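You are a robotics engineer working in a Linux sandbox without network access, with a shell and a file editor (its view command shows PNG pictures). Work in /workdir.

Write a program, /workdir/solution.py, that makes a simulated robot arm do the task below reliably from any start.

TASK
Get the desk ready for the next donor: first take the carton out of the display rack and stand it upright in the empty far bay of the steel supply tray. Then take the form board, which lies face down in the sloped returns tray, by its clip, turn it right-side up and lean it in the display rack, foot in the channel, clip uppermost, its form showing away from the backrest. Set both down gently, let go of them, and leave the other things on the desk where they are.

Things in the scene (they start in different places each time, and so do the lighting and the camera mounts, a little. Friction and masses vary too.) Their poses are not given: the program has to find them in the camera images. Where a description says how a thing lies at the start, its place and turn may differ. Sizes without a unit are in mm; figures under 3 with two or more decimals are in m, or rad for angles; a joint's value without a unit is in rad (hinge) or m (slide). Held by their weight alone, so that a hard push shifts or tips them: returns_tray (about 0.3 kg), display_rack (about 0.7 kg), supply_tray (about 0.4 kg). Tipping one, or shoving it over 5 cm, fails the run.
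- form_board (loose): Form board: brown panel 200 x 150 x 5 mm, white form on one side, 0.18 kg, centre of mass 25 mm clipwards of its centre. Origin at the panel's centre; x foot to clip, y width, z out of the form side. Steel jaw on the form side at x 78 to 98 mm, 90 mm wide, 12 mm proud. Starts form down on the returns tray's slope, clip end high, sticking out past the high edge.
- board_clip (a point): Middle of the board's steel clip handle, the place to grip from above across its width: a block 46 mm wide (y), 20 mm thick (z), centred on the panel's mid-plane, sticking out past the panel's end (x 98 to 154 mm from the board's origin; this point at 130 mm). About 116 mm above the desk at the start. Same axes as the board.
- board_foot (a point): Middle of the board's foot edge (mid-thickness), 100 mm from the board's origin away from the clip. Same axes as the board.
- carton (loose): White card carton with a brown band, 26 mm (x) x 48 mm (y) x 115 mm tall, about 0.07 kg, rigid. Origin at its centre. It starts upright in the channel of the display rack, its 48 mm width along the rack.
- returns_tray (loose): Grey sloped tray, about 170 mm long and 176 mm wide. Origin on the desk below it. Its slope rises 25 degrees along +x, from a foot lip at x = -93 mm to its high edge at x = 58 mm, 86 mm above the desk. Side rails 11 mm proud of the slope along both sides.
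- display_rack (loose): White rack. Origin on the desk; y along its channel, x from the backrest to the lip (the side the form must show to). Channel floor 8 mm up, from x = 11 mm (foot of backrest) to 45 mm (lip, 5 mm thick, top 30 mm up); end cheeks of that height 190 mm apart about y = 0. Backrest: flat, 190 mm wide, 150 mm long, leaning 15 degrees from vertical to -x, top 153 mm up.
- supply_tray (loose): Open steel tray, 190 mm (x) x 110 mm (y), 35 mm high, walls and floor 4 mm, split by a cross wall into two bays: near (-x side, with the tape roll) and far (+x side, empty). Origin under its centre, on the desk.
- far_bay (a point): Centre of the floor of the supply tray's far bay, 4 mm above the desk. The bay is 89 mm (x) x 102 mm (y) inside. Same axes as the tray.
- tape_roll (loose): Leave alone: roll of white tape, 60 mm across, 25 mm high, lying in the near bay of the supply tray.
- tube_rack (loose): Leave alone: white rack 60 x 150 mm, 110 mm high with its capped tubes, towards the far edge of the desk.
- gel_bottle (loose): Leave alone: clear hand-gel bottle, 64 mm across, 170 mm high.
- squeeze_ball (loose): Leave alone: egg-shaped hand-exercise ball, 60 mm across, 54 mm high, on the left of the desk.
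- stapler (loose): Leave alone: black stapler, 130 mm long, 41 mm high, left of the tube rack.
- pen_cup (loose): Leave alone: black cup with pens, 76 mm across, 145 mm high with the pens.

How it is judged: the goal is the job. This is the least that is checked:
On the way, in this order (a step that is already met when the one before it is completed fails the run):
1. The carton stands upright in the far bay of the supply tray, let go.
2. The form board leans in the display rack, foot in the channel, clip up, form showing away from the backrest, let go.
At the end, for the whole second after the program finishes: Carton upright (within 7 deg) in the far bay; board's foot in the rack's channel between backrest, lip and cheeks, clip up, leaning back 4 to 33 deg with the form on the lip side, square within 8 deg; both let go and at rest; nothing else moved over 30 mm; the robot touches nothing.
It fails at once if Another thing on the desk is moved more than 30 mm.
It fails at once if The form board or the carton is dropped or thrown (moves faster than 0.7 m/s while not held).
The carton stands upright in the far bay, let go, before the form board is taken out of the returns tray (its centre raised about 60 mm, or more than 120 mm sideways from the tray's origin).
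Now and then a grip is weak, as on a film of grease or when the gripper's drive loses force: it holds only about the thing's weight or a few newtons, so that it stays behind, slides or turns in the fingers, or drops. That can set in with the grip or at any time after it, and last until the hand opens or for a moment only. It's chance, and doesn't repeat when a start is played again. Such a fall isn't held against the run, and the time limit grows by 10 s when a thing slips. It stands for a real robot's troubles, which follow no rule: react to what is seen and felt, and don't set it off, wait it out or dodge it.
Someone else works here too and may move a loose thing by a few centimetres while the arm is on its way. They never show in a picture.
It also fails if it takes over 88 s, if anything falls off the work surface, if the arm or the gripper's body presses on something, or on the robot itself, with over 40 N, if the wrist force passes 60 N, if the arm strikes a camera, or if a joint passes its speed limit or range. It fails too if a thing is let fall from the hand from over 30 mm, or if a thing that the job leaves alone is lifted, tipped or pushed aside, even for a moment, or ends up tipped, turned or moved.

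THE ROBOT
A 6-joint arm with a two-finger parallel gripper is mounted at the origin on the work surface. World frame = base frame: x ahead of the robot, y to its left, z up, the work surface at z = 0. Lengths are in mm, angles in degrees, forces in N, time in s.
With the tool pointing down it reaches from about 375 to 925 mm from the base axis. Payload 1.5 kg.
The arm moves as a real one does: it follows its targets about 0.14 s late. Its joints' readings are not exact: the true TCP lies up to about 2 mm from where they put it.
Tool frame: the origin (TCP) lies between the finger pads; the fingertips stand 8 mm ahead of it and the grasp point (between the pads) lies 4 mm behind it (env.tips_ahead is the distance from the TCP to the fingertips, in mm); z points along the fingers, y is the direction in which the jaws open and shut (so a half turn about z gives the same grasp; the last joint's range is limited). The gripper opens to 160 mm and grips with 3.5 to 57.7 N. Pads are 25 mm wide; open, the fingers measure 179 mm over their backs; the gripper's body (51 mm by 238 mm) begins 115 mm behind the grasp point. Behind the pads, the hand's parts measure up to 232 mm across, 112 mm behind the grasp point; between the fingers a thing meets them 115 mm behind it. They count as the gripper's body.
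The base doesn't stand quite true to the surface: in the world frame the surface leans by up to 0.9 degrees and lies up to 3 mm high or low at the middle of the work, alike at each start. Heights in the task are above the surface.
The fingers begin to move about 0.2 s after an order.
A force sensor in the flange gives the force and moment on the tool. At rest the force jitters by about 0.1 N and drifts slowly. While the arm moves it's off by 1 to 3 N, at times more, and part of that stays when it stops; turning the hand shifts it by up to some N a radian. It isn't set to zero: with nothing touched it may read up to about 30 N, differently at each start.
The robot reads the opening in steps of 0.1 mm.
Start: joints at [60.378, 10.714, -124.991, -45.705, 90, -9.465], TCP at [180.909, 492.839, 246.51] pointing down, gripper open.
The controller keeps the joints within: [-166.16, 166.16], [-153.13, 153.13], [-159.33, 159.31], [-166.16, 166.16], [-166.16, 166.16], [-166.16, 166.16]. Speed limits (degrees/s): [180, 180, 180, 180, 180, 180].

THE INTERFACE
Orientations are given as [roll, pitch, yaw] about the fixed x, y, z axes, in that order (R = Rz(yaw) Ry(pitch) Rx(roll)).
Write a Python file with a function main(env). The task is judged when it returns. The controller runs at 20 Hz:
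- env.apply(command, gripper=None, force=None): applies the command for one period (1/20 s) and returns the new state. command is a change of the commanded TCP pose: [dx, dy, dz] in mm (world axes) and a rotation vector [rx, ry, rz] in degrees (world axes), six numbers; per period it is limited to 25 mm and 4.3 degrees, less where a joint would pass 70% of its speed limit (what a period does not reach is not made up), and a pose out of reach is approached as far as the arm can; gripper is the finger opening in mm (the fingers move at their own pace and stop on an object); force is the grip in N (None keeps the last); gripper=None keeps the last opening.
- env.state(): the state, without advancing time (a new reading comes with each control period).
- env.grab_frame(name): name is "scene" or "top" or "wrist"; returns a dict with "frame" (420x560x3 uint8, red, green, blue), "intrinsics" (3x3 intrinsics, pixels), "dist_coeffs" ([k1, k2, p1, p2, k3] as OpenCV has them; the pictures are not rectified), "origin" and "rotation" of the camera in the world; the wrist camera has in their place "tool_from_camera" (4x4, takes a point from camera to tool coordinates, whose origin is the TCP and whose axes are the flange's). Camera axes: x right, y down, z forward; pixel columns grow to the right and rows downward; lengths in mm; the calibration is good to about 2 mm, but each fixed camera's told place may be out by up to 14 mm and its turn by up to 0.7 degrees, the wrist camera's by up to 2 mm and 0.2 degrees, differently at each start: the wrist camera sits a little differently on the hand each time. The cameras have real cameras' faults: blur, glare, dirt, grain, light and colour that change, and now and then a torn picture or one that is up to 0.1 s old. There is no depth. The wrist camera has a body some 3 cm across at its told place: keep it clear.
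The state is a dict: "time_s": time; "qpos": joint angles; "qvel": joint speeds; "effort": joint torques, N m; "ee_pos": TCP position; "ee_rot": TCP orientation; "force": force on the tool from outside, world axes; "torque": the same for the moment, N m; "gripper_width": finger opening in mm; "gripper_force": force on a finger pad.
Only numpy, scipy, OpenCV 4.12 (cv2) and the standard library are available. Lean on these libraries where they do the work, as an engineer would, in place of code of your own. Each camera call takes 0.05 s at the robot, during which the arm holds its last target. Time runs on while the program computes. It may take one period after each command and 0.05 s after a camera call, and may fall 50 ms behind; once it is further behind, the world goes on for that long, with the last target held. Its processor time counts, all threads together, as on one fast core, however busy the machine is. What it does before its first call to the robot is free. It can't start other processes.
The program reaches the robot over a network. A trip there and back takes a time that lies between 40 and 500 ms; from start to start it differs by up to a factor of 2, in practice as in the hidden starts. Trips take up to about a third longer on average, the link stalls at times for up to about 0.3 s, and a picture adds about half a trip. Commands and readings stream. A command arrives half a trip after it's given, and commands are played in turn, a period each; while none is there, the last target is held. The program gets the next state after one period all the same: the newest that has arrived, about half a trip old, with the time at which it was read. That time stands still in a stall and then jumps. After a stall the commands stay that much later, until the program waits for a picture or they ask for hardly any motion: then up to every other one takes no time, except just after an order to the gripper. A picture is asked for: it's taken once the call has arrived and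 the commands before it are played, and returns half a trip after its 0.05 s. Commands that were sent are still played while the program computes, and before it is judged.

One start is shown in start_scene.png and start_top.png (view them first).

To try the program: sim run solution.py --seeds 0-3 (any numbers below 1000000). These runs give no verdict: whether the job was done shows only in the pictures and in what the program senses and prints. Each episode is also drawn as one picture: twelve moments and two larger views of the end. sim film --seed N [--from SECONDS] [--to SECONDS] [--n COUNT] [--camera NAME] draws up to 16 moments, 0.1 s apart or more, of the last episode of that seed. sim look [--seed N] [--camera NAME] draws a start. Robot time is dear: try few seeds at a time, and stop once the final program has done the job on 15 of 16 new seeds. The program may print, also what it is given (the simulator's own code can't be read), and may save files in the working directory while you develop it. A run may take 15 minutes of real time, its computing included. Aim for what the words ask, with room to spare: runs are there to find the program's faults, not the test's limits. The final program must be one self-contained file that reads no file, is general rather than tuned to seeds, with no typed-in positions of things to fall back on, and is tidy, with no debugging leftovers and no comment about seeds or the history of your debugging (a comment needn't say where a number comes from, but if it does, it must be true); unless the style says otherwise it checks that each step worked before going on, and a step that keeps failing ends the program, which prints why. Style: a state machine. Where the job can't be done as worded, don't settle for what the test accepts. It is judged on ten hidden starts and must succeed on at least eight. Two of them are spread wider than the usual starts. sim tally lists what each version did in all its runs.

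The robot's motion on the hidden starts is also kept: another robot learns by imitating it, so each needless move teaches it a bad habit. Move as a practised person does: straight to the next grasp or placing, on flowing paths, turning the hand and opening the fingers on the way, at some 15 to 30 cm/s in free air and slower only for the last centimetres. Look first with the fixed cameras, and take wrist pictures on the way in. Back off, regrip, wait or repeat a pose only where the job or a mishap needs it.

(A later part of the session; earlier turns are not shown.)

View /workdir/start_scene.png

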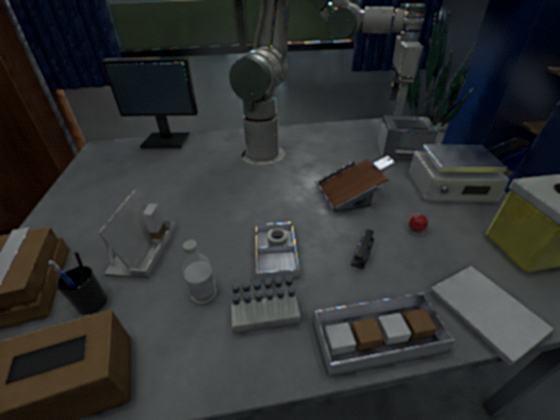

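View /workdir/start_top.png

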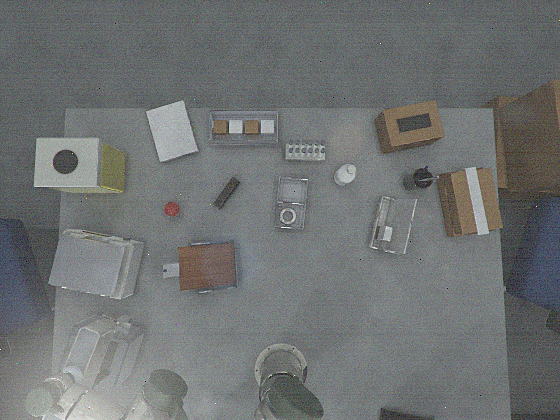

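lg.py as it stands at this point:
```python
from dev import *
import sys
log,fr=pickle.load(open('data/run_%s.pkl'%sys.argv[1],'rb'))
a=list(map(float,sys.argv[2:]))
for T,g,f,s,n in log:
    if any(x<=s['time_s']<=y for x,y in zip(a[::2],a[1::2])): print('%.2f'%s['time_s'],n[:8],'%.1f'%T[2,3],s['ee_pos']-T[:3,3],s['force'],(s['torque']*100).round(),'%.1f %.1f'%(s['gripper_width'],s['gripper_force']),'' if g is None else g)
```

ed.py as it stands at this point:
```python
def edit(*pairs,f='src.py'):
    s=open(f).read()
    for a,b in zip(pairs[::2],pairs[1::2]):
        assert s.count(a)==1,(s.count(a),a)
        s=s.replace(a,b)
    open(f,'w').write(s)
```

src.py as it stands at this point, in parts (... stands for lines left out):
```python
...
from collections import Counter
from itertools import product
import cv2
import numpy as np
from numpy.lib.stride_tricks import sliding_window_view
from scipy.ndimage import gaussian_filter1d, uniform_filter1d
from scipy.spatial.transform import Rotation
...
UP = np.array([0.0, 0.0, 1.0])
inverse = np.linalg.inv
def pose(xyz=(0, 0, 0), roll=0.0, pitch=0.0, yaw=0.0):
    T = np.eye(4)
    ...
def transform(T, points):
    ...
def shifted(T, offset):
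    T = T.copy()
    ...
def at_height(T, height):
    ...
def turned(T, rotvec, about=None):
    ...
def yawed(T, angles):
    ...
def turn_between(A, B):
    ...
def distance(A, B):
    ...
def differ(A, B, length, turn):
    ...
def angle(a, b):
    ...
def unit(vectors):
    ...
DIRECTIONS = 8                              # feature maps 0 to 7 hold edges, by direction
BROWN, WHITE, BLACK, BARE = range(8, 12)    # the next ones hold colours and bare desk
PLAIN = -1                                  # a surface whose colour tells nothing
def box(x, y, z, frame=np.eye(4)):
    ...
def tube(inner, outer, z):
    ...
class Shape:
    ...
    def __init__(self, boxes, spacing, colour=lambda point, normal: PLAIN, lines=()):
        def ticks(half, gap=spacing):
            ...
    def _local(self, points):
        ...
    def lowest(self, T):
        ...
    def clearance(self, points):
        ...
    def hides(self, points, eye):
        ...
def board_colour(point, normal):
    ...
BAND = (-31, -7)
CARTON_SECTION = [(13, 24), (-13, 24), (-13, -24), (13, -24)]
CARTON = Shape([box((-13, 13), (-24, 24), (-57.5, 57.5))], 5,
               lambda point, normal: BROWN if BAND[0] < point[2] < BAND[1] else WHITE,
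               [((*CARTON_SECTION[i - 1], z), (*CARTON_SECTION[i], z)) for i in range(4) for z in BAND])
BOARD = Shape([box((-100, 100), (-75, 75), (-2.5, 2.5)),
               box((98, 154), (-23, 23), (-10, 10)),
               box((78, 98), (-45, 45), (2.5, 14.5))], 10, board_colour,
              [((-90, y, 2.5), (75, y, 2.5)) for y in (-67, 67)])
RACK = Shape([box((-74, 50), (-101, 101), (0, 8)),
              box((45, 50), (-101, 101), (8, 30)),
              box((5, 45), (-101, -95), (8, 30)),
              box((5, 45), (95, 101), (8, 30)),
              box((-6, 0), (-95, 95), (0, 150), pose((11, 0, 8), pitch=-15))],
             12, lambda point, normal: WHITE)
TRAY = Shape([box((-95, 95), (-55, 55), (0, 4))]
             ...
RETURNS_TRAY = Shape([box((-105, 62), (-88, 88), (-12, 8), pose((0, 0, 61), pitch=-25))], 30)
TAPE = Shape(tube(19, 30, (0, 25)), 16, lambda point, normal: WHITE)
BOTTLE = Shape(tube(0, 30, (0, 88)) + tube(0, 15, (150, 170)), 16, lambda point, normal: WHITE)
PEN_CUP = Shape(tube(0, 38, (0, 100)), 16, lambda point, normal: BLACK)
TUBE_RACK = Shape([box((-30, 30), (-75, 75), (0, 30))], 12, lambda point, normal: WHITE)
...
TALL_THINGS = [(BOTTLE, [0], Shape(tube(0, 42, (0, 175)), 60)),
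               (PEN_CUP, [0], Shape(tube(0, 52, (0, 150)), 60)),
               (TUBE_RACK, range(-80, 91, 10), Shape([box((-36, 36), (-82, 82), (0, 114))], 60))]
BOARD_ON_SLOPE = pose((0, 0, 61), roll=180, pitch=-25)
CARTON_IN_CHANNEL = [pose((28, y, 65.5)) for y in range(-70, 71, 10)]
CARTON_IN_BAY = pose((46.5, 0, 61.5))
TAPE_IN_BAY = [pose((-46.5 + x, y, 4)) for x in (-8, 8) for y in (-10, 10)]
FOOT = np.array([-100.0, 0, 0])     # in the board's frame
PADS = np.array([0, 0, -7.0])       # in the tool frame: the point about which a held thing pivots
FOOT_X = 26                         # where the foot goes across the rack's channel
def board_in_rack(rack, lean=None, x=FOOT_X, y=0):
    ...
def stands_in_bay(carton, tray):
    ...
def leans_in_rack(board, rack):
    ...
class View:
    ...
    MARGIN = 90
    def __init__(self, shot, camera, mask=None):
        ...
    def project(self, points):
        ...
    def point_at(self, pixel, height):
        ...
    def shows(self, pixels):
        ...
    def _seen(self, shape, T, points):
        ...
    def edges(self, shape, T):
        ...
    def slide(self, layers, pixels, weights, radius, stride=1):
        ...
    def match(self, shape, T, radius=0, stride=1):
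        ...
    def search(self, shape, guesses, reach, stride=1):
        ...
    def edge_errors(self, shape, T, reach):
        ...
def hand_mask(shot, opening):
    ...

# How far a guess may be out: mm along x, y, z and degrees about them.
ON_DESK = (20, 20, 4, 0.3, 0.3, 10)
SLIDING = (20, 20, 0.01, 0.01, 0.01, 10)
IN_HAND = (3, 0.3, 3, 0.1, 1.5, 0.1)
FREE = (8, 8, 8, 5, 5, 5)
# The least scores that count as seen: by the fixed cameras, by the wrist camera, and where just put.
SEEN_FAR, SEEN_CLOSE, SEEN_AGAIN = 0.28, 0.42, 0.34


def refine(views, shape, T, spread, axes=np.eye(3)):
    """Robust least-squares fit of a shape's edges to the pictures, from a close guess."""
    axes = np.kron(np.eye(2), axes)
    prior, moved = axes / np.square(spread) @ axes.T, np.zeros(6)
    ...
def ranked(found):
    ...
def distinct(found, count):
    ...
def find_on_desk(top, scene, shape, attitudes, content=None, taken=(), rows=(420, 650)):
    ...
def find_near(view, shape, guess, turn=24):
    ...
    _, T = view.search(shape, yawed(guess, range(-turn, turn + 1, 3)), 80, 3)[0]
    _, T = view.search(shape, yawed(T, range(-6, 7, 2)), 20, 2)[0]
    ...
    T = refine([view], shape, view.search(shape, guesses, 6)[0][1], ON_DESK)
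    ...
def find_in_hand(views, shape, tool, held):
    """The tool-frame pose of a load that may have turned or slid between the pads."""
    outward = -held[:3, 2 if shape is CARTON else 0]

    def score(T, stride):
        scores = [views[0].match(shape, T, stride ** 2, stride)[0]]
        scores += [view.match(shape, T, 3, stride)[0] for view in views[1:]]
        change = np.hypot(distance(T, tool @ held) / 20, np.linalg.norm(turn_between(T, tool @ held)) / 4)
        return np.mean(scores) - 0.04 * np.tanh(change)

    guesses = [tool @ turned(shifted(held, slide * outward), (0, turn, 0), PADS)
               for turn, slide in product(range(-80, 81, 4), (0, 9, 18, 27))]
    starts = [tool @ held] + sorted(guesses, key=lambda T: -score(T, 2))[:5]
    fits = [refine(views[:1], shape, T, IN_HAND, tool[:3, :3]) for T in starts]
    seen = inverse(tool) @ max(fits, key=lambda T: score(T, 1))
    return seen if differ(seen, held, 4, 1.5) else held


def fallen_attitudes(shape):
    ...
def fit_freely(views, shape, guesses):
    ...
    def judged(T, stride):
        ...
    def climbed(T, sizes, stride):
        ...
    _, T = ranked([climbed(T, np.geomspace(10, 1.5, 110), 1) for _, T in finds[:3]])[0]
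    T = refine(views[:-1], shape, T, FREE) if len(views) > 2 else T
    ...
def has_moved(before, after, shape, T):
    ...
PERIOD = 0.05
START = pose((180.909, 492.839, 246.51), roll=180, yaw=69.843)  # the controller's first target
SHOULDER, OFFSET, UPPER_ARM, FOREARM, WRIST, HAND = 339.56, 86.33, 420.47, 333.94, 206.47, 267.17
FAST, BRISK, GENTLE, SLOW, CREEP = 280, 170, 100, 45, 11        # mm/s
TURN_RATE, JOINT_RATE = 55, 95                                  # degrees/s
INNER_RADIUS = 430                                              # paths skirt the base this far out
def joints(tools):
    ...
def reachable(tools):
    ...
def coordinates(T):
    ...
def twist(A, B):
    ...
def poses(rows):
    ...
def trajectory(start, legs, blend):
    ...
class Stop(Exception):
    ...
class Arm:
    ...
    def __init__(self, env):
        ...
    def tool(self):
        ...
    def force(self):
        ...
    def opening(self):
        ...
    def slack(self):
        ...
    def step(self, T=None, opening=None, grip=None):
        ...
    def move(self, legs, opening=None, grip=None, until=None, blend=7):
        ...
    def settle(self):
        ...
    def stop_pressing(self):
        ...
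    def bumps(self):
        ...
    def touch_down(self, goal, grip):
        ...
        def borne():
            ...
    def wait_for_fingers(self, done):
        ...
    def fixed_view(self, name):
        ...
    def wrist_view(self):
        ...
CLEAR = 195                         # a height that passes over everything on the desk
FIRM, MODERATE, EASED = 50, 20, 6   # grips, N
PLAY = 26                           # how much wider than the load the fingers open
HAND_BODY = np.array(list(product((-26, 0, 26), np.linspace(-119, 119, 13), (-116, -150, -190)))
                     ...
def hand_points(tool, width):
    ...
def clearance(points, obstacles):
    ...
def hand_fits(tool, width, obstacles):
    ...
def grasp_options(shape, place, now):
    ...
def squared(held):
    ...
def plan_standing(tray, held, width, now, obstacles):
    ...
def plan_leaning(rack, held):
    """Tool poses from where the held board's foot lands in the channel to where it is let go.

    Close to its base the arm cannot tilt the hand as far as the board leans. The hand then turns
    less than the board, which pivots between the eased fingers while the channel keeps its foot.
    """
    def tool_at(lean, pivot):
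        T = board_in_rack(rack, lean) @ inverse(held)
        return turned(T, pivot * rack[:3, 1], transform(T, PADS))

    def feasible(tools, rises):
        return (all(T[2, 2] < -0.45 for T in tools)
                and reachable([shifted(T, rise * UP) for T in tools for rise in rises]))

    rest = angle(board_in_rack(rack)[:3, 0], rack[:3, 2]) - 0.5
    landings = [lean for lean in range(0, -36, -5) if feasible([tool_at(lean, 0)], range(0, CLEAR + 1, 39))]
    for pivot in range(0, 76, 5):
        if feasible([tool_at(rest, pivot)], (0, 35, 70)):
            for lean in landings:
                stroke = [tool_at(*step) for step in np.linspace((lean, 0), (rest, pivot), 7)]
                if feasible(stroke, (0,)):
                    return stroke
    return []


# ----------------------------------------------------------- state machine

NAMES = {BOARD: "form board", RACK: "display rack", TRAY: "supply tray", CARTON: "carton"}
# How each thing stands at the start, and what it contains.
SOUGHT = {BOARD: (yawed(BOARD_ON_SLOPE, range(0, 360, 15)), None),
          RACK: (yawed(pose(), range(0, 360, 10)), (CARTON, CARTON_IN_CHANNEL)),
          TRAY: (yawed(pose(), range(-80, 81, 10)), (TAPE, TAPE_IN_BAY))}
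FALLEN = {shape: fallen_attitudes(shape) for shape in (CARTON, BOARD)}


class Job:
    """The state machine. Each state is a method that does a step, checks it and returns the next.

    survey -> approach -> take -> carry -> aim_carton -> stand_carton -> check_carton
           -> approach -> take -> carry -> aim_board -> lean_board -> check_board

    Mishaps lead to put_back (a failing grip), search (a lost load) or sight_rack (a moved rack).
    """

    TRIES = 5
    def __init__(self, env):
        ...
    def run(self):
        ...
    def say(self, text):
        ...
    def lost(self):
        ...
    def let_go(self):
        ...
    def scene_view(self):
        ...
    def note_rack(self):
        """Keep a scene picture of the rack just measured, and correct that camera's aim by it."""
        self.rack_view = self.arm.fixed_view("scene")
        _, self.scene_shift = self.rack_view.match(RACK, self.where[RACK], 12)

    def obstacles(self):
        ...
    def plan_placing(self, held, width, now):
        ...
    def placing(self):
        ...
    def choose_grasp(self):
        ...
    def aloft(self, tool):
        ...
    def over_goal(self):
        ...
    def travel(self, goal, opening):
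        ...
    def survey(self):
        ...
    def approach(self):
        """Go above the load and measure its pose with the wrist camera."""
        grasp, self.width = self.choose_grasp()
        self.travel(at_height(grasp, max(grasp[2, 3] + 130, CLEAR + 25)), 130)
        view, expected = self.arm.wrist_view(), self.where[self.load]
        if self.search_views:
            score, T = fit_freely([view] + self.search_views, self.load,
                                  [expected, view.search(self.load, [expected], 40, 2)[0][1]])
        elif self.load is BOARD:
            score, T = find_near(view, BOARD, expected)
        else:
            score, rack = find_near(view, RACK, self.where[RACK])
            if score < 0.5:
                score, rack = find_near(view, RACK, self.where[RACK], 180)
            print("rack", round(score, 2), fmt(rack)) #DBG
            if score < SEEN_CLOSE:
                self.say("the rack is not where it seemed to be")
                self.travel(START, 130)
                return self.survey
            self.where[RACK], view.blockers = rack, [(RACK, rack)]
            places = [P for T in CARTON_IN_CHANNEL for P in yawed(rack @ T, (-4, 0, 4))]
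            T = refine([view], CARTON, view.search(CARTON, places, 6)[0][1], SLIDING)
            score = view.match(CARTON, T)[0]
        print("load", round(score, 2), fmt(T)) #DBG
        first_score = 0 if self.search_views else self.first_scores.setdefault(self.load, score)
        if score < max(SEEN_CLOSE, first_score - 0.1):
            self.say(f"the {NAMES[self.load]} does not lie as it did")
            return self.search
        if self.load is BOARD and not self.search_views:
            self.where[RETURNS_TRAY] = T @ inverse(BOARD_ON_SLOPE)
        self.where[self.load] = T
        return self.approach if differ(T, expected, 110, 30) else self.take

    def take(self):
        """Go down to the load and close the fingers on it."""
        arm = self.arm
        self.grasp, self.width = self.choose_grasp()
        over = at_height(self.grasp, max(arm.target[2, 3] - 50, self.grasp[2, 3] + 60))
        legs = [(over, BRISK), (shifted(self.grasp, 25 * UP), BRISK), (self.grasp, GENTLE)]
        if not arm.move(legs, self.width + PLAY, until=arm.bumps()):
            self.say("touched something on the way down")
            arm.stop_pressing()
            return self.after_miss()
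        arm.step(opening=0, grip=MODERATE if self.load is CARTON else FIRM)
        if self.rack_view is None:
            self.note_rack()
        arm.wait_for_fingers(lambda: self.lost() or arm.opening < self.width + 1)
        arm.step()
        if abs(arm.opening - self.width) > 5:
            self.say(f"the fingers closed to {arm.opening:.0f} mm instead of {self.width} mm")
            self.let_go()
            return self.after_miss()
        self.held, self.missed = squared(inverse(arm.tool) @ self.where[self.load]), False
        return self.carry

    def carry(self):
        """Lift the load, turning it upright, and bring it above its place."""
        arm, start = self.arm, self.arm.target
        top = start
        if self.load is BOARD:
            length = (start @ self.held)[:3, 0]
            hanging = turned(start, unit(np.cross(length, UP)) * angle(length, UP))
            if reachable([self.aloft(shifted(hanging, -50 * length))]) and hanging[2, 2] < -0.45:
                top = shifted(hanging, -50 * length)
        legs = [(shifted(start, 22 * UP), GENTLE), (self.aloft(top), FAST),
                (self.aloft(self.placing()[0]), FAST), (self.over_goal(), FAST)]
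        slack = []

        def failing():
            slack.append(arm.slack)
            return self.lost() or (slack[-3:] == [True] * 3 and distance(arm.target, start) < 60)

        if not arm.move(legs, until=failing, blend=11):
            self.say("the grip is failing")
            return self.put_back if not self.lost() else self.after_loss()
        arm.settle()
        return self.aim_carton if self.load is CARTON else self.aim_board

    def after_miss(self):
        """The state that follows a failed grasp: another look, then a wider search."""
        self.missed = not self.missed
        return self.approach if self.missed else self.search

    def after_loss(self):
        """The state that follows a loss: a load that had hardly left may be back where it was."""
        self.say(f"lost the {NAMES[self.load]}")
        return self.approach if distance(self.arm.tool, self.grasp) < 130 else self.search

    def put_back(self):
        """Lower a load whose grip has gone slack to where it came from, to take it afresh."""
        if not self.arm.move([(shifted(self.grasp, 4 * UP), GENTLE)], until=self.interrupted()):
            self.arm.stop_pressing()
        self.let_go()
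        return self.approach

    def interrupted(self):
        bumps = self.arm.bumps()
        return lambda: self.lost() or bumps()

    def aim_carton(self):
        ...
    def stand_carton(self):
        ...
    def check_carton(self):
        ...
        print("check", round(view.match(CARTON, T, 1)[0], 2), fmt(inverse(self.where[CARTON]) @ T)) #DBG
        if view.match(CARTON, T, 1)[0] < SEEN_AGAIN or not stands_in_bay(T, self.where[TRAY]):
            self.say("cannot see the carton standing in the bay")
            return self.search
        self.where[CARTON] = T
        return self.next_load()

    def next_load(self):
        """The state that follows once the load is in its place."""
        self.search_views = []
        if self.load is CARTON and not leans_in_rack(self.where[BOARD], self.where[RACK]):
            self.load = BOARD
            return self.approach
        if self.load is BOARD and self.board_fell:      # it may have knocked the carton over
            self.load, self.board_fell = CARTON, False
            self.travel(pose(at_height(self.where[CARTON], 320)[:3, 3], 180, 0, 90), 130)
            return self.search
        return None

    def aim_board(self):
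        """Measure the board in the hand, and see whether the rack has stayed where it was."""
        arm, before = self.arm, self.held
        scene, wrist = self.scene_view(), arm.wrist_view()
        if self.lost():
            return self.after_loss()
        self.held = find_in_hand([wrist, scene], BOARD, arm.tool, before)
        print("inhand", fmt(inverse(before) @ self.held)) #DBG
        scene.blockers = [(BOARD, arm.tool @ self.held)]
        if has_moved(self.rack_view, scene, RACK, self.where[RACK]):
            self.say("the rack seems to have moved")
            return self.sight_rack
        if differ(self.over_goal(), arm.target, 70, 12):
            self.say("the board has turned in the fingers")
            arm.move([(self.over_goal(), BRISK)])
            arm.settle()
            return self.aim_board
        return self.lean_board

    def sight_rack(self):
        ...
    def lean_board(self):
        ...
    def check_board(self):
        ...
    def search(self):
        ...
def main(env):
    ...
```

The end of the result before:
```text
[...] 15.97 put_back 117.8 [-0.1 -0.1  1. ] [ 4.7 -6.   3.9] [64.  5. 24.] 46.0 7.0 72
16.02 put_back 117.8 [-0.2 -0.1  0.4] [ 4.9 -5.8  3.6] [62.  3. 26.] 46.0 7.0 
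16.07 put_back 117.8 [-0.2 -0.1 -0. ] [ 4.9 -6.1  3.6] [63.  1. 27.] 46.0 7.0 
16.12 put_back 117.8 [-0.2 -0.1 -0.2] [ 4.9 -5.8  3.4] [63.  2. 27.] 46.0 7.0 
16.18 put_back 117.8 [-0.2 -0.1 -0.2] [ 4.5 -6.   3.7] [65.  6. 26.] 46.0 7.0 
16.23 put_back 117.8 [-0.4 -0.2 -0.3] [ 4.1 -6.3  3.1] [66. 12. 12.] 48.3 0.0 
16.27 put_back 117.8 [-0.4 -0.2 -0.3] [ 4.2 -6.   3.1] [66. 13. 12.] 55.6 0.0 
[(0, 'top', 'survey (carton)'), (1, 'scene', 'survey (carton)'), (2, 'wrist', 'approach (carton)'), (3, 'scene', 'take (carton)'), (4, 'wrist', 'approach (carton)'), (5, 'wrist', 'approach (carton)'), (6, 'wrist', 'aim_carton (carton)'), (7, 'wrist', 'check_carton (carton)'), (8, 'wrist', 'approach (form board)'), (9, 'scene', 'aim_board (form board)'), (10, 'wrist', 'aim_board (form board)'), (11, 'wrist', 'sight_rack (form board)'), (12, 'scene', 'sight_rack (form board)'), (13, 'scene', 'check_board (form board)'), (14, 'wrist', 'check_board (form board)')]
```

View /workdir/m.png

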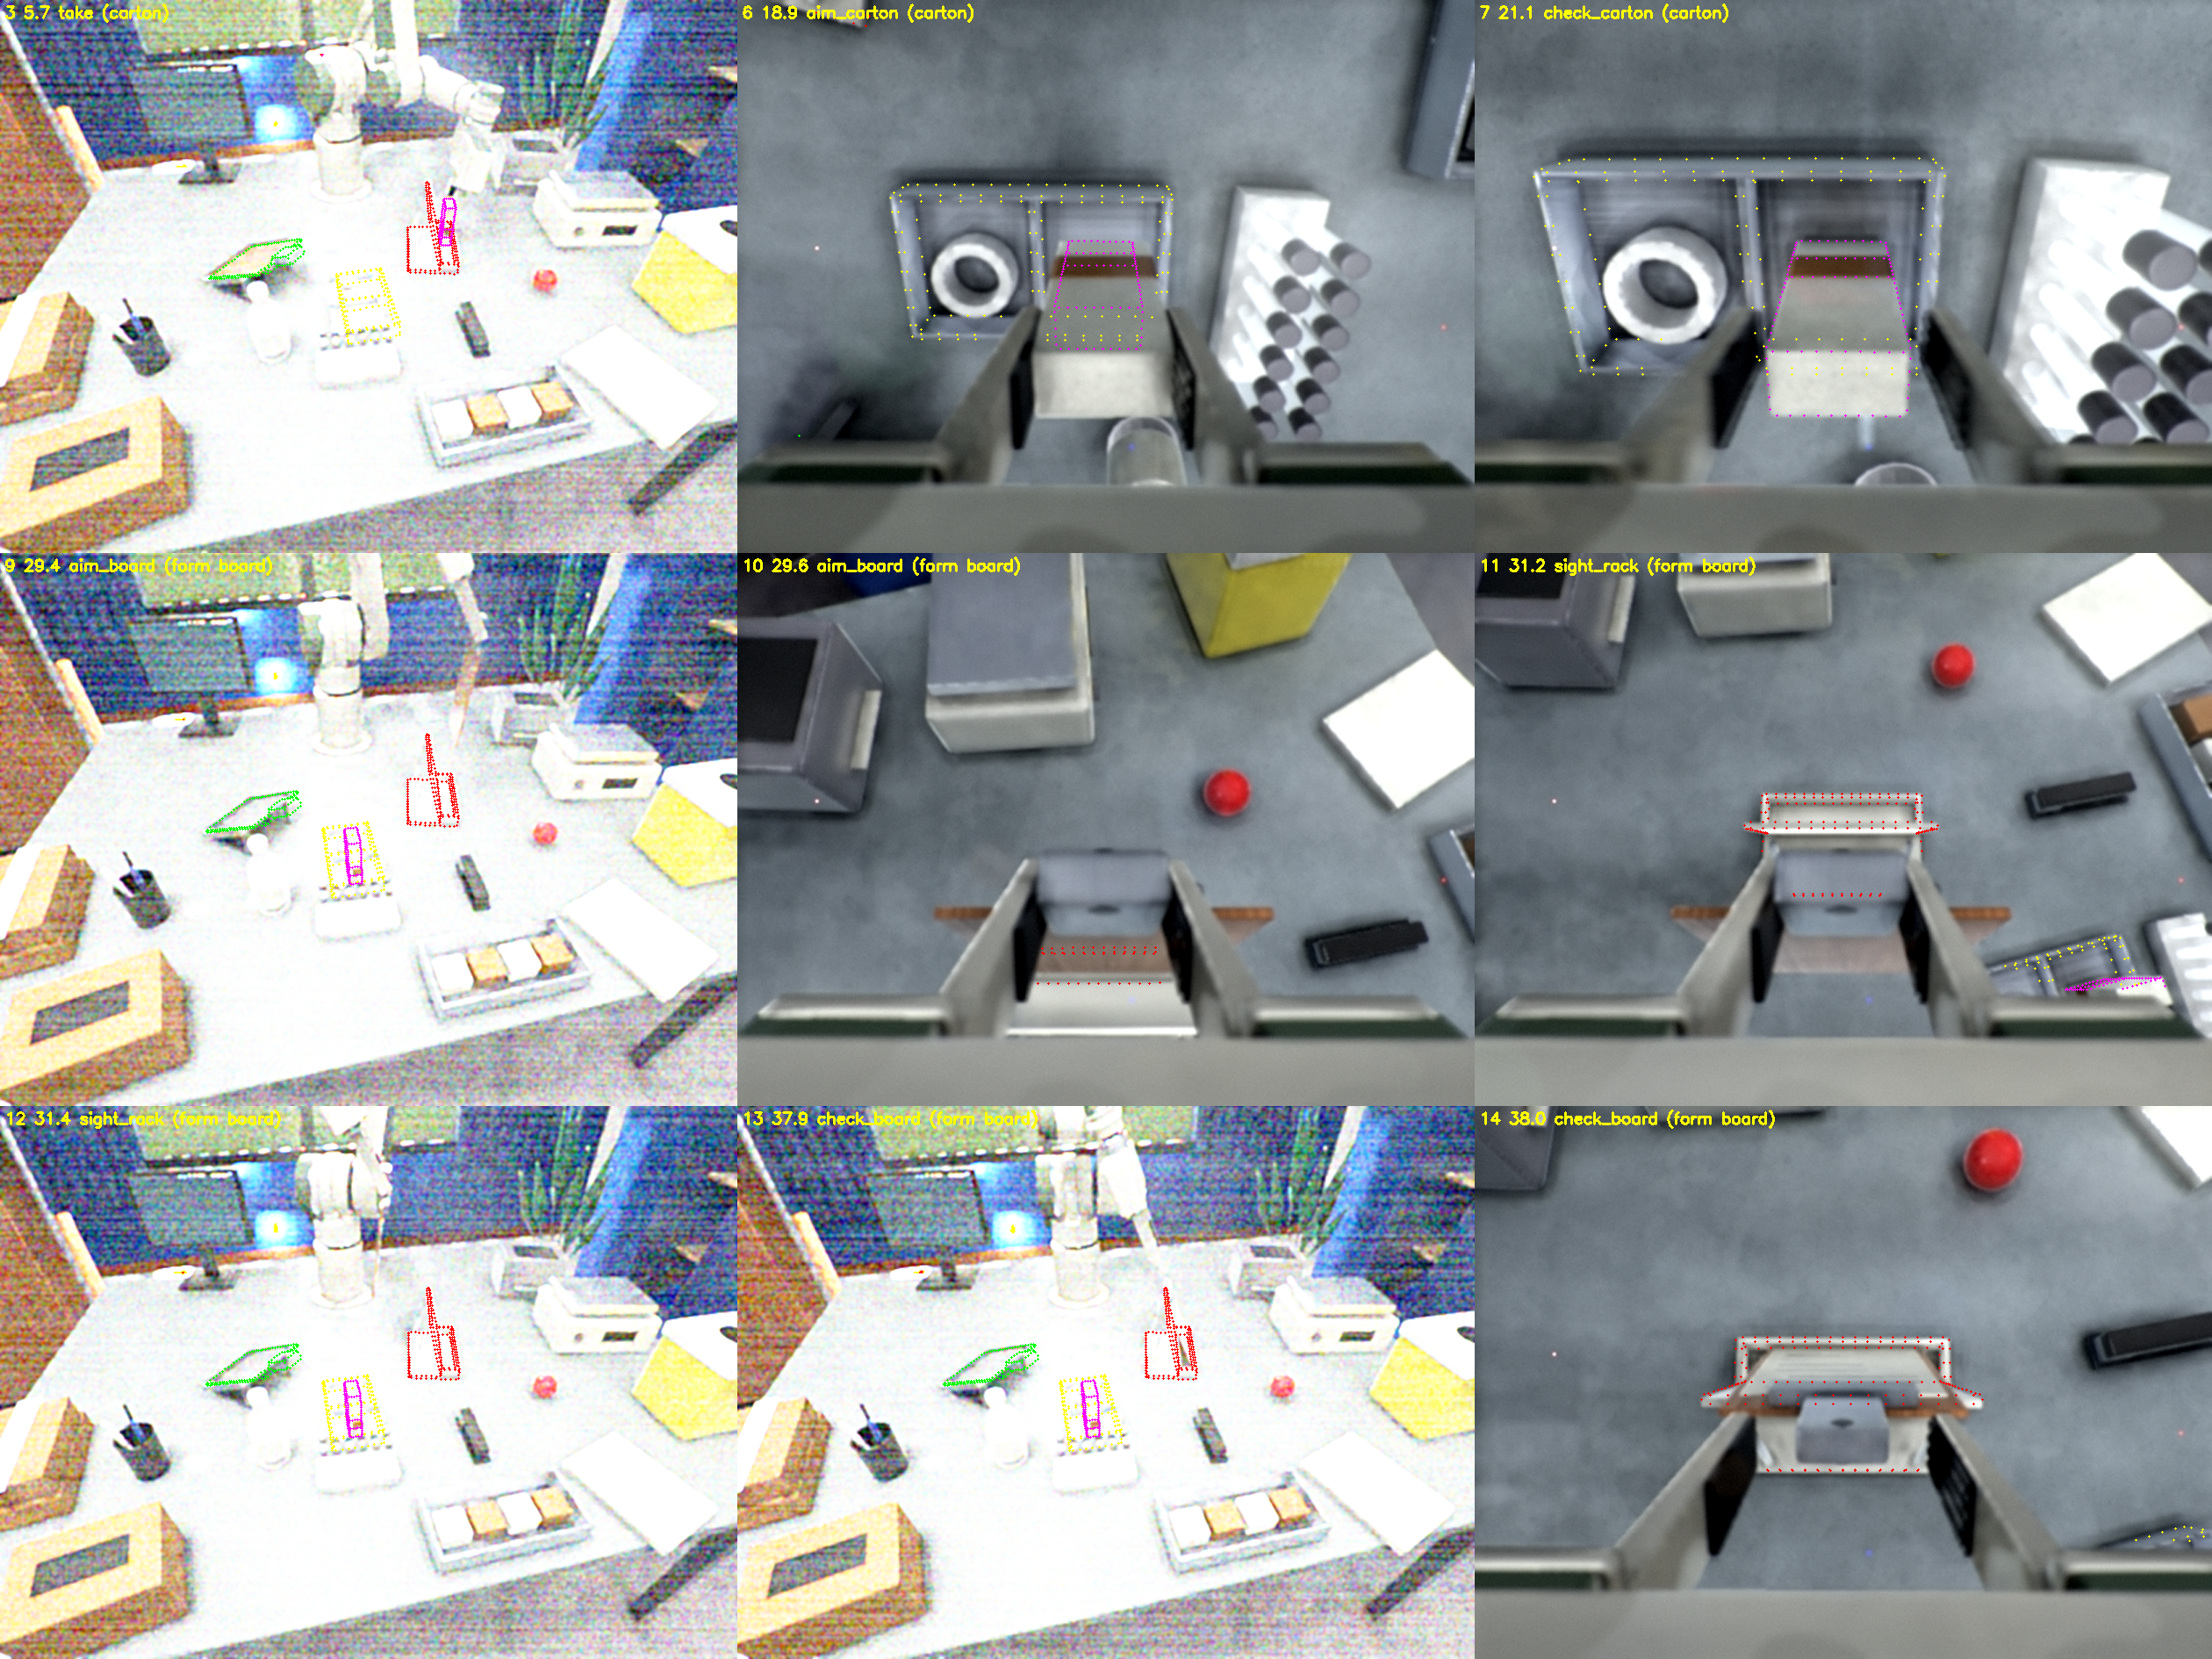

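```bash
cd /workdir; python3 lg.py 88577 27.4 30.2| cut -c1-110; sim film --seed 138 --from 27.7 --to 30.7 --n 16 --camera wrist
```

```text
27.41 lean_boa 232.5 [1.6 0.6 3.7] [-0.1 -2.7 -6.3] [-69.  39.  -0.] 46.0 19.9 
27.46 lean_boa 232.0 [1.3 0.5 3.3] [-0.3 -2.7 -6.2] [-67.  38.  -0.] 46.0 19.9 
27.50 lean_boa 231.4 [1.2 0.4 3.2] [-0.4 -3.2 -6.2] [-72.  39.  -2.] 46.0 19.9 
27.56 lean_boa 230.9 [0.9 0.3 3. ] [-0.6 -3.  -6.5] [-68.  39.  -0.] 46.0 19.9 
27.60 lean_boa 230.3 [0.8 0.3 3.1] [-0.4 -3.1 -6.5] [-69.  39.  -1.] 46.0 19.9 
27.66 lean_boa 229.8 [0.7 0.2 3. ] [-0.5 -2.9 -6.3] [-68.  39.  -0.] 46.0 19.9 
27.71 lean_boa 229.2 [0.6 0.2 3. ] [-0.2 -2.5 -6. ] [-69.  39.   0.] 46.0 19.9 
27.76 lean_boa 228.7 [0.6 0.4 3.4] [ 0.  -2.9 -4.6] [-54.  34.  -2.] 46.0 19.9 
27.81 lean_boa 228.1 [0.8 0.6 3.9] [-0.2 -3.  -3.2] [-38.  29.  -4.] 46.0 19.9 
27.86 lean_boa 232.5 [ 1.   0.9 -0.6] [-0.3 -3.  -1.5] [-20.  26.  -6.] 46.0 19.8 
27.90 lean_boa 232.5 [ 1.3  1.2 -0.7] [ 0.4 -3.5 -0.4] [ -9.  13. -10.] 46.0 19.9 0
27.96 lean_boa 232.5 [ 1.9  1.7 -1.1] [ 1.4 -3.1  0.4] [ -4. -35. -18.] 46.0 6.0 
28.01 lean_boa 232.5 [ 2.4  2.9 -1.2] [ 1.5 -2.8  0.2] [ -2. -39. -12.] 46.0 6.0 
28.06 lean_boa 232.6 [ 2.4  4.2 -1.2] [-0.3 -2.8 -3. ] [-38. -12.  -3.] 46.0 6.0 
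28.11 lean_boa 232.7 [ 2.9  6.4 -1.2] [ 0.4 -2.5 -5.3] [-50.  16.   0.] 46.0 6.0 
28.15 lean_boa 232.7 [ 4.   9.1 -1.2] [ 0.6 -2.9 -5.7] [-57.  18.  -2.] 46.0 6.0 
28.21 lean_boa 232.7 [ 4.8 12.  -1. ] [ 0.4 -1.5 -5.4] [-55.  22.   1.] 46.0 6.0 
28.26 lean_boa 232.7 [ 6.  14.5 -0.8] [ 0.2 -2.1 -5.4] [-50.  19.   0.] 46.0 6.0 
28.31 lean_boa 232.5 [ 7.1 16.6 -0.6] [ 0.  -2.1 -5.1] [-47.  20.   2.] 46.0 6.0 
28.35 lean_boa 232.3 [ 8.1 18.6 -0.2] [ 0.  -2.4 -5. ] [-48.  20.   2.] 46.0 6.0 
28.41 lean_boa 232.0 [ 8.4 18.7  0.2] [-0.3 -2.1 -4.9] [-49.  21.   2.] 46.0 6.0 
28.46 lean_boa 231.5 [ 8.6 19.1  0.8] [-0.7 -2.5 -3.9] [-49.  22.   2.] 46.0 6.0 
28.51 lean_boa 231.0 [ 8.7 19.2  1.4] [ 0.4 -2.9 -4.5] [-49.  24.   1.] 46.0 6.0 
28.56 lean_boa 230.3 [ 8.8 19.3  2.1] [ 0.8 -3.5 -4.8] [-49.  24.   2.] 46.0 6.0 
28.61 lean_boa 229.6 [ 8.8 19.3  2.7] [ 0.8 -2.5 -4.8] [-41.  15.   2.] 46.0 6.0 
28.66 lean_boa 228.7 [ 8.8 19.4  3.3] [ 0.9 -2.2 -5.2] [-37.  15.   2.] 46.0 6.0 
28.71 lean_boa 227.8 [ 8.8 19.4  4. ] [ 0.3 -2.7 -3.8] [-36.  11.   3.] 46.0 6.0 
28.76 lean_boa 226.7 [ 8.8 19.4  4.6] [ 0.3 -3.2 -4.5] [-30.  14.   4.] 46.0 6.0 
28.81 lean_boa 225.6 [ 8.8 19.4  5.2] [-0.3 -2.7 -4.3] [-26.  16.   4.] 46.0 6.0 
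28.86 lean_boa 224.3 [ 8.7 19.4  5.8] [-0.5 -1.6 -3.2] [-22.  18.   5.] 46.0 6.0 
28.91 lean_boa 223.1 [ 8.5 19.   6.2] [-1.2 -1.5 -2.7] [-19.  20.   7.] 46.0 6.0 
28.94 lean_boa 222.0 [ 8.8 19.5  6.7] [-1.  -2.4 -2.4] [-16.  24.   8.] 46.0 6.0 
29.01 lean_boa 221.1 [ 7.4 16.5  6.2] [-1.7 -1.9 -1.1] [-13.  27.   9.] 46.0 6.0 
29.06 lean_boa 220.4 [ 6.6 14.3  5.7] [-1.2 -2.6 -1.1] [-18.  21.   7.] 46.0 6.0 
29.11 lean_boa 219.8 [ 5.6 11.8  4.9] [-2.1 -3.  -1.4] [-20.  21.   6.] 46.0 6.0 
29.16 lean_boa 219.5 [4.5 9.1 4. ] [-1.5 -2.5 -1.6] [-25.  18.   4.] 46.0 6.0 
29.21 lean_boa 219.4 [3.3 6.4 2.9] [-0.9 -3.1 -1.3] [-28.  15.   2.] 46.0 6.0 
29.26 lean_boa 219.3 [2.1 4.3 2. ] [ 1.  -1.  -4.4] [-10. -17.   4.] 46.0 6.0 
29.31 lean_boa 219.3 [0.8 2.6 0.7] [ 0.3 -1.7 -5.7] [-10.   3.  -1.] 46.0 6.0 72
29.36 lean_boa 219.3 [-0.   1.3 -0.1] [ 0.4 -0.7 -6. ] [-9.  4. -1.] 46.0 6.0 
29.41 lean_boa 219.3 [-0.2  0.9 -0.1] [ 0.1 -0.9 -4.8] [-2. 10.  2.] 46.0 6.0 
29.46 lean_boa 219.3 [-0.2  0.6 -0.2] [-0.4 -0.8 -5.2] [-1. 11.  2.] 46.0 6.0 
29.51 lean_boa 219.3 [-0.2  0.4 -0.3] [ 0.4 -0.8 -5.2] [-1. 12.  2.] 46.0 6.0 
29.55 lean_boa 219.3 [-0.2  0.3 -0.3] [-0.3 -0.7 -4.6] [-15.  31.   5.] 46.2 0.3 
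29.61 lean_boa 219.3 [-0.1 -0.5 -0.7] [-0.1 -2.8 -4.8] [-40.  21.  -1.] 52.8 0.0 
29.66 lean_boa 219.7 [-0.1 -0.3 -0.9] [-0.2 -2.  -4.9] [-35.  21.  -2.] 61.6 0.0 
29.71 lean_boa 220.9 [ 0.1 -0.1 -2.1] [-0.1 -2.2 -5. ] [-36.  21.  -0.] 68.3 0.0 
29.75 lean_boa 223.2 [ 0.3  0.5 -4.4] [-0.1 -2.4 -5. ] [-36.  22.  -1.] 70.5 0.0 
29.81 lean_boa 226.7 [ 0.7  1.5 -7.8] [-0.3 -2.3 -5.1] [-35.  20.  -1.] 71.5 0.0 
29.86 lean_boa 231.4 [  0.9   2.4 -12.4] [-0.1 -2.2 -5.3] [-36.  19.  -2.] 71.9 0.0 
29.91 lean_boa 237.3 [  0.7   3.3 -17.8] [-0.3 -2.3 -6.5] [-38.  22.  -1.] 72.0 0.0 
29.96 lean_boa 244.3 [  0.8   4.4 -23.2] [-0.9 -2.4 -7.2] [-37.  24.  -0.] 72.0 0.0 
30.01 lean_boa 252.1 [  1.4   5.5 -27.9] [-0.7 -2.2 -5.8] [-36.  21.  -1.] 72.0 0.0 
30.06 lean_boa 260.0 [  1.8   6.4 -31.5] [-0.6 -2.4 -6.4] [-35.  21.  -1.] 72.0 0.0 
30.11 lean_boa 267.2 [  1.9   6.8 -33.4] [-0.2 -1.5 -6.9] [-35.  21.  -2.] 72.0 0.0 
30.16 lean_boa 273.4 [  1.8   6.7 -33. ] [ 0.  -3.2 -6.4] [-36.  21.  -1.] 72.0 0.0 
30.20 lean_boa 278.3 [  1.8   6.6 -31.7] [ 1.  -2.6 -6.3] [-37.  23.  -1.] 72.0 0.0 
picture: /workdir/pics/part_0_138.png
```

View /workdir/pics/part_0_138.png

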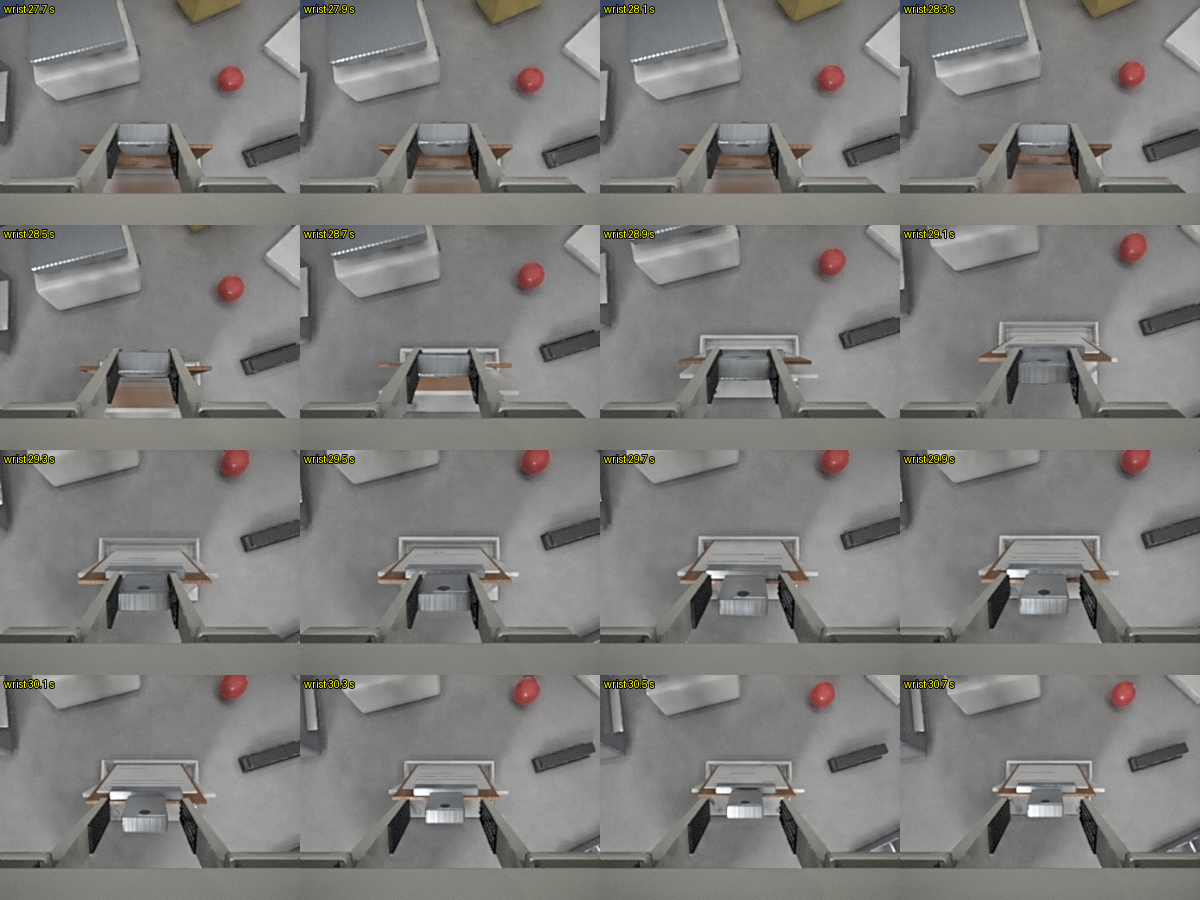

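```bash
cd /workdir; python3 - <<'E'
from ed import edit
edit('''    rest = angle(board_in_rack(rack)[:3, 0], rack[:3, 2]) - 0.5
''','''    resting = angle(board_in_rack(rack)[:3, 0], rack[:3, 2])
''','''        if feasible([tool_at(rest, pivot)]''','''        rest = resting - 1.2 - 0.03 * pivot     # just short of the backrest, so as not to press on it
        if feasible([tool_at(rest, pivot)]''',
'''    return seen if differ(seen, held, 4, 1.5) else held
''','''    slid = (seen - held)[:3, 3] @ outward > 2.5
    return seen if slid or differ(seen, held, 7, 1.5) else held     # anything less is noise
''',
'''        _, self.scene_shift = self.rack_view.match(RACK, self.where[RACK], 12)
''','''        score, shift = self.rack_view.match(RACK, self.where[RACK], 12)
        print("shift", round(score, 2), shift) #DBG
        if score > SEEN_FAR:
            self.scene_shift = shift
''',"= 0.28, 0.42, 0.34","= 0.25, 0.42, 0.34",
"else self.take\n","else self.reach\n",
'''    def take(self):
        """Go down to the load and close the fingers on it."""''','''    def reach(self):
        """Go down until the load is between the fingers."""''',
'''            return self.after_miss()
        arm.step(opening=0''','''            return self.after_miss()
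        return self.grip

    def grip(self):
        """Close the fingers, and see by their opening that they hold the load."""
        arm = self.arm
        arm.step(opening=0''',
'''            self.say("the grip is failing")
            return self.put_back if not self.lost() else self.after_loss()
''','''            self.say("the grip gave way")
            if self.lost():
                return self.after_loss()
            return self.put_back if arm.slack else self.carry
''',"distance(arm.target, start) < 60","distance(arm.target, self.grasp) < 70",
'''        if not self.arm.move([(shifted(self.grasp, 4 * UP), GENTLE)], until=self.interrupted()):
            self.arm.stop_pressing()
        self.let_go()
        return self.approach

    def interrupted(self):
        bumps = self.arm.bumps()
        return lambda: self.lost() or bumps()
''','''        arm, bumps = self.arm, self.arm.bumps()
        hardly_lifted = distance(arm.target, self.grasp) < 25
        arrived = arm.move([(self.grasp, GENTLE)], until=lambda: self.lost() or bumps(), blend=3)
        if not arrived:
            arm.stop_pressing()
        self.let_go()
        return self.grip if arrived and hardly_lifted else self.approach
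''','''    survey -> approach -> take -> carry -> aim_carton -> stand_carton -> check_carton
           -> approach -> take -> carry''','''    survey -> approach -> reach -> grip -> carry -> aim_carton -> stand_carton -> check_carton
           -> approach -> reach -> grip -> carry''',"TRIES = 5","TRIES = 6")
s=open('src.py').read()
a=s.index('    def after_miss');b=s.index('    def put_back');blk=s[a:b];s=s[:a]+s[b:]
a=s.index('    def next_load');b=s.index('    def aim_board');blk+=s[a:b];s=s[:a]+s[b:]
s=s.replace('    # States\n','    # Shared transitions\n\n'+blk+'    # States\n')
open('src.py','w').write(s)
E
mkinj(){ cat src.py harness.py > $1; cat >> $1 <<E
def inject(s,g,f):
    if s.name.startswith('carry ($2'):
        s.n=getattr(s,'n',0)+1
        if s.n==$3: print('INJECT');return $4
        if s.n==$3+$5: return 0,s.job.arm.grip
    return g,f
E
}
declare -f mkinj > inj.sh
mkinj drop_carton.py carton 34 "56,None" 5; sim run drop_carton.py --seeds 103,108
```

```text
seed 103: ran (29.8 s, 7.06 s of it while the program computed)
  peaks (forces smoothed over 0.04 s; joint_speed as a share of its limit): {'wrist_N': 4.55, 'joint_speed': 0.3}
  printed:
      0.0 s  survey (carton)
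    form board 0.69 [540.7 303.9  61.  180.  -25.   99. ]
    display rack 0.53 [ 533.8 -309.8   -0.     0.     0.    73. ]
    supply tray 0.5 [443.6 105.7   0.    0.    0.   -3. ]
      1.1 s  approach (carton)
    rack 0.63 [ 529.1 -334.7    1.6    0.     0.1   73.7]
    load 0.6 [ 557.1 -311.6   67.1    0.     0.1   72.9]
      5.5 s  reach (carton)
      6.8 s  grip (carton)
    shift 0.41 [-3.  0.]
      7.6 s  carry (carton)
    INJECT
     10.0 s  the grip gave way
     10.0 s  lost the carton
     10.0 s  search (carton)
    found 0.69 [571.3 -29.   27.6  92.8   6.2 172.5]
     14.8 s  approach (carton)
    load 0.72 [568.2 -27.   30.9  90.4  -1.8 172.2]
     17.2 s  reach (carton)
     18.8 s  grip (carton)
     19.5 s  carry (carton)
     23.1 s  aim_carton (carton)
    inhand [0. 0. 0. 0. 0. 0.] tray 0.38 [454.2  95.6   1.1  -0.    0.    5.8]
     23.4 s  the tray is not where it was
     24.9 s  aim_carton (carton)
    inhand [0. 0. 0. 0. 0. 0.] tray 0.16 [476.3 162.5  -2.9   0.    0.   -3.8]
     25.2 s  the tray is not where it was
     26.3 s  aim_carton (carton)
    inhand [0. 0. 0. 0. 0. 0.] tray 0.16 [457.8 178.6  -3.1  -0.   -0.   -6.2]
     26.6 s  the tray is not where it was
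     27.8 s  aim_carton (carton)
    inhand [0. 0. 0. 0. 0. 0.] tray 0.15 [478.1 196.2   0.1   0.    0.    2.6]
     28.0 s  the tray is not where it was
    stopped the arm cannot set the carton down as it is held
    tag 92213
seed 108: ran (34.93 s, 7.35 s of it while the program computed)
  peaks (forces smoothed over 0.04 s; joint_speed as a share of its limit): {'wrist_N': 2.86, 'joint_speed': 0.37}
  printed:
      0.0 s  survey (carton)
    form board 0.67 [ 437.  -407.7   61.   180.   -25.    51. ]
    display rack 0.5 [354.5 295.6  -0.    0.    0.   80. ]
    supply tray 0.52 [497.7  28.4   0.    0.    0.   -3. ]
      1.5 s  approach (carton)
    rack 0.62 [355.7 297.9  -2.4   0.    0.1  78.7]
    load 0.66 [306.4 335.9  63.    0.    0.1  77.9]
      3.5 s  reach (carton)
      4.8 s  grip (carton)
    shift 0.44 [ 1. -5.]
      5.3 s  carry (carton)
    INJECT
      7.8 s  the grip gave way
      7.8 s  lost the carton
      7.8 s  search (carton)
    found 0.73 [552.1 150.3  13.3 140.   87.8 117.9]
     11.5 s  approach (carton)
    load 0.74 [ 553.5  152.4   16.5  -84.4   87.2 -106.4]
     15.2 s  reach (carton)
     16.9 s  grip (carton)
     17.5 s  carry (carton)
     17.9 s  the grip gave way
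     17.9 s  put_back (carton)
     18.7 s  grip (carton)
     19.2 s  carry (carton)
     23.2 s  aim_carton (carton)
    inhand [-0.  0. -0. -0.  0.  0.] tray 0.38 [496.4  32.4  -5.2   0.   -0.   -3.7]
     23.6 s  the tray is not where it was
     25.1 s  aim_carton (carton)
    inhand [-0.  0. -0. -0.  0.  0.] tray 0.26 [470.  -13.3   2.6   0.   -0.    3.3]
     25.5 s  the tray is not where it was
     26.7 s  aim_carton (carton)
    inhand [-0.  0. -0. -0.  0.  0.] tray 0.24 [491.1 -23.6  -0.1   0.    0.    5.6]
     27.0 s  the tray is not where it was
     28.2 s  aim_carton (carton)
    inhand [-0.  0. -0. -0.  0.  0.] tray 0.2 [489.3 -29.5  -0.4  -0.    0.    9.1]
     28.6 s  the tray is not where it was
     30.0 s  aim_carton (carton)
    inhand [-0.  0. -0. -0.  0.  0.] tray 0.23 [493.3 -34.1   2.7  -0.   -0.   11.4]
     30.4 s  the tray is not where it was
     31.8 s  aim_carton (carton)
    inhand [-0.  0. -0. -0.  0.  0.] tray 0.29 [467.2 -11.6   1.8   0.   -0.   -2.5]
     32.2 s  the tray is not where it was
    stopped aim_carton (carton) did not work in 6 tries
    tag 06066
seed 103 drawn, picture: /workdir/pics/film_13_103.png
seed 108 drawn, picture: /workdir/pics/film_13_108.png
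2 run
```

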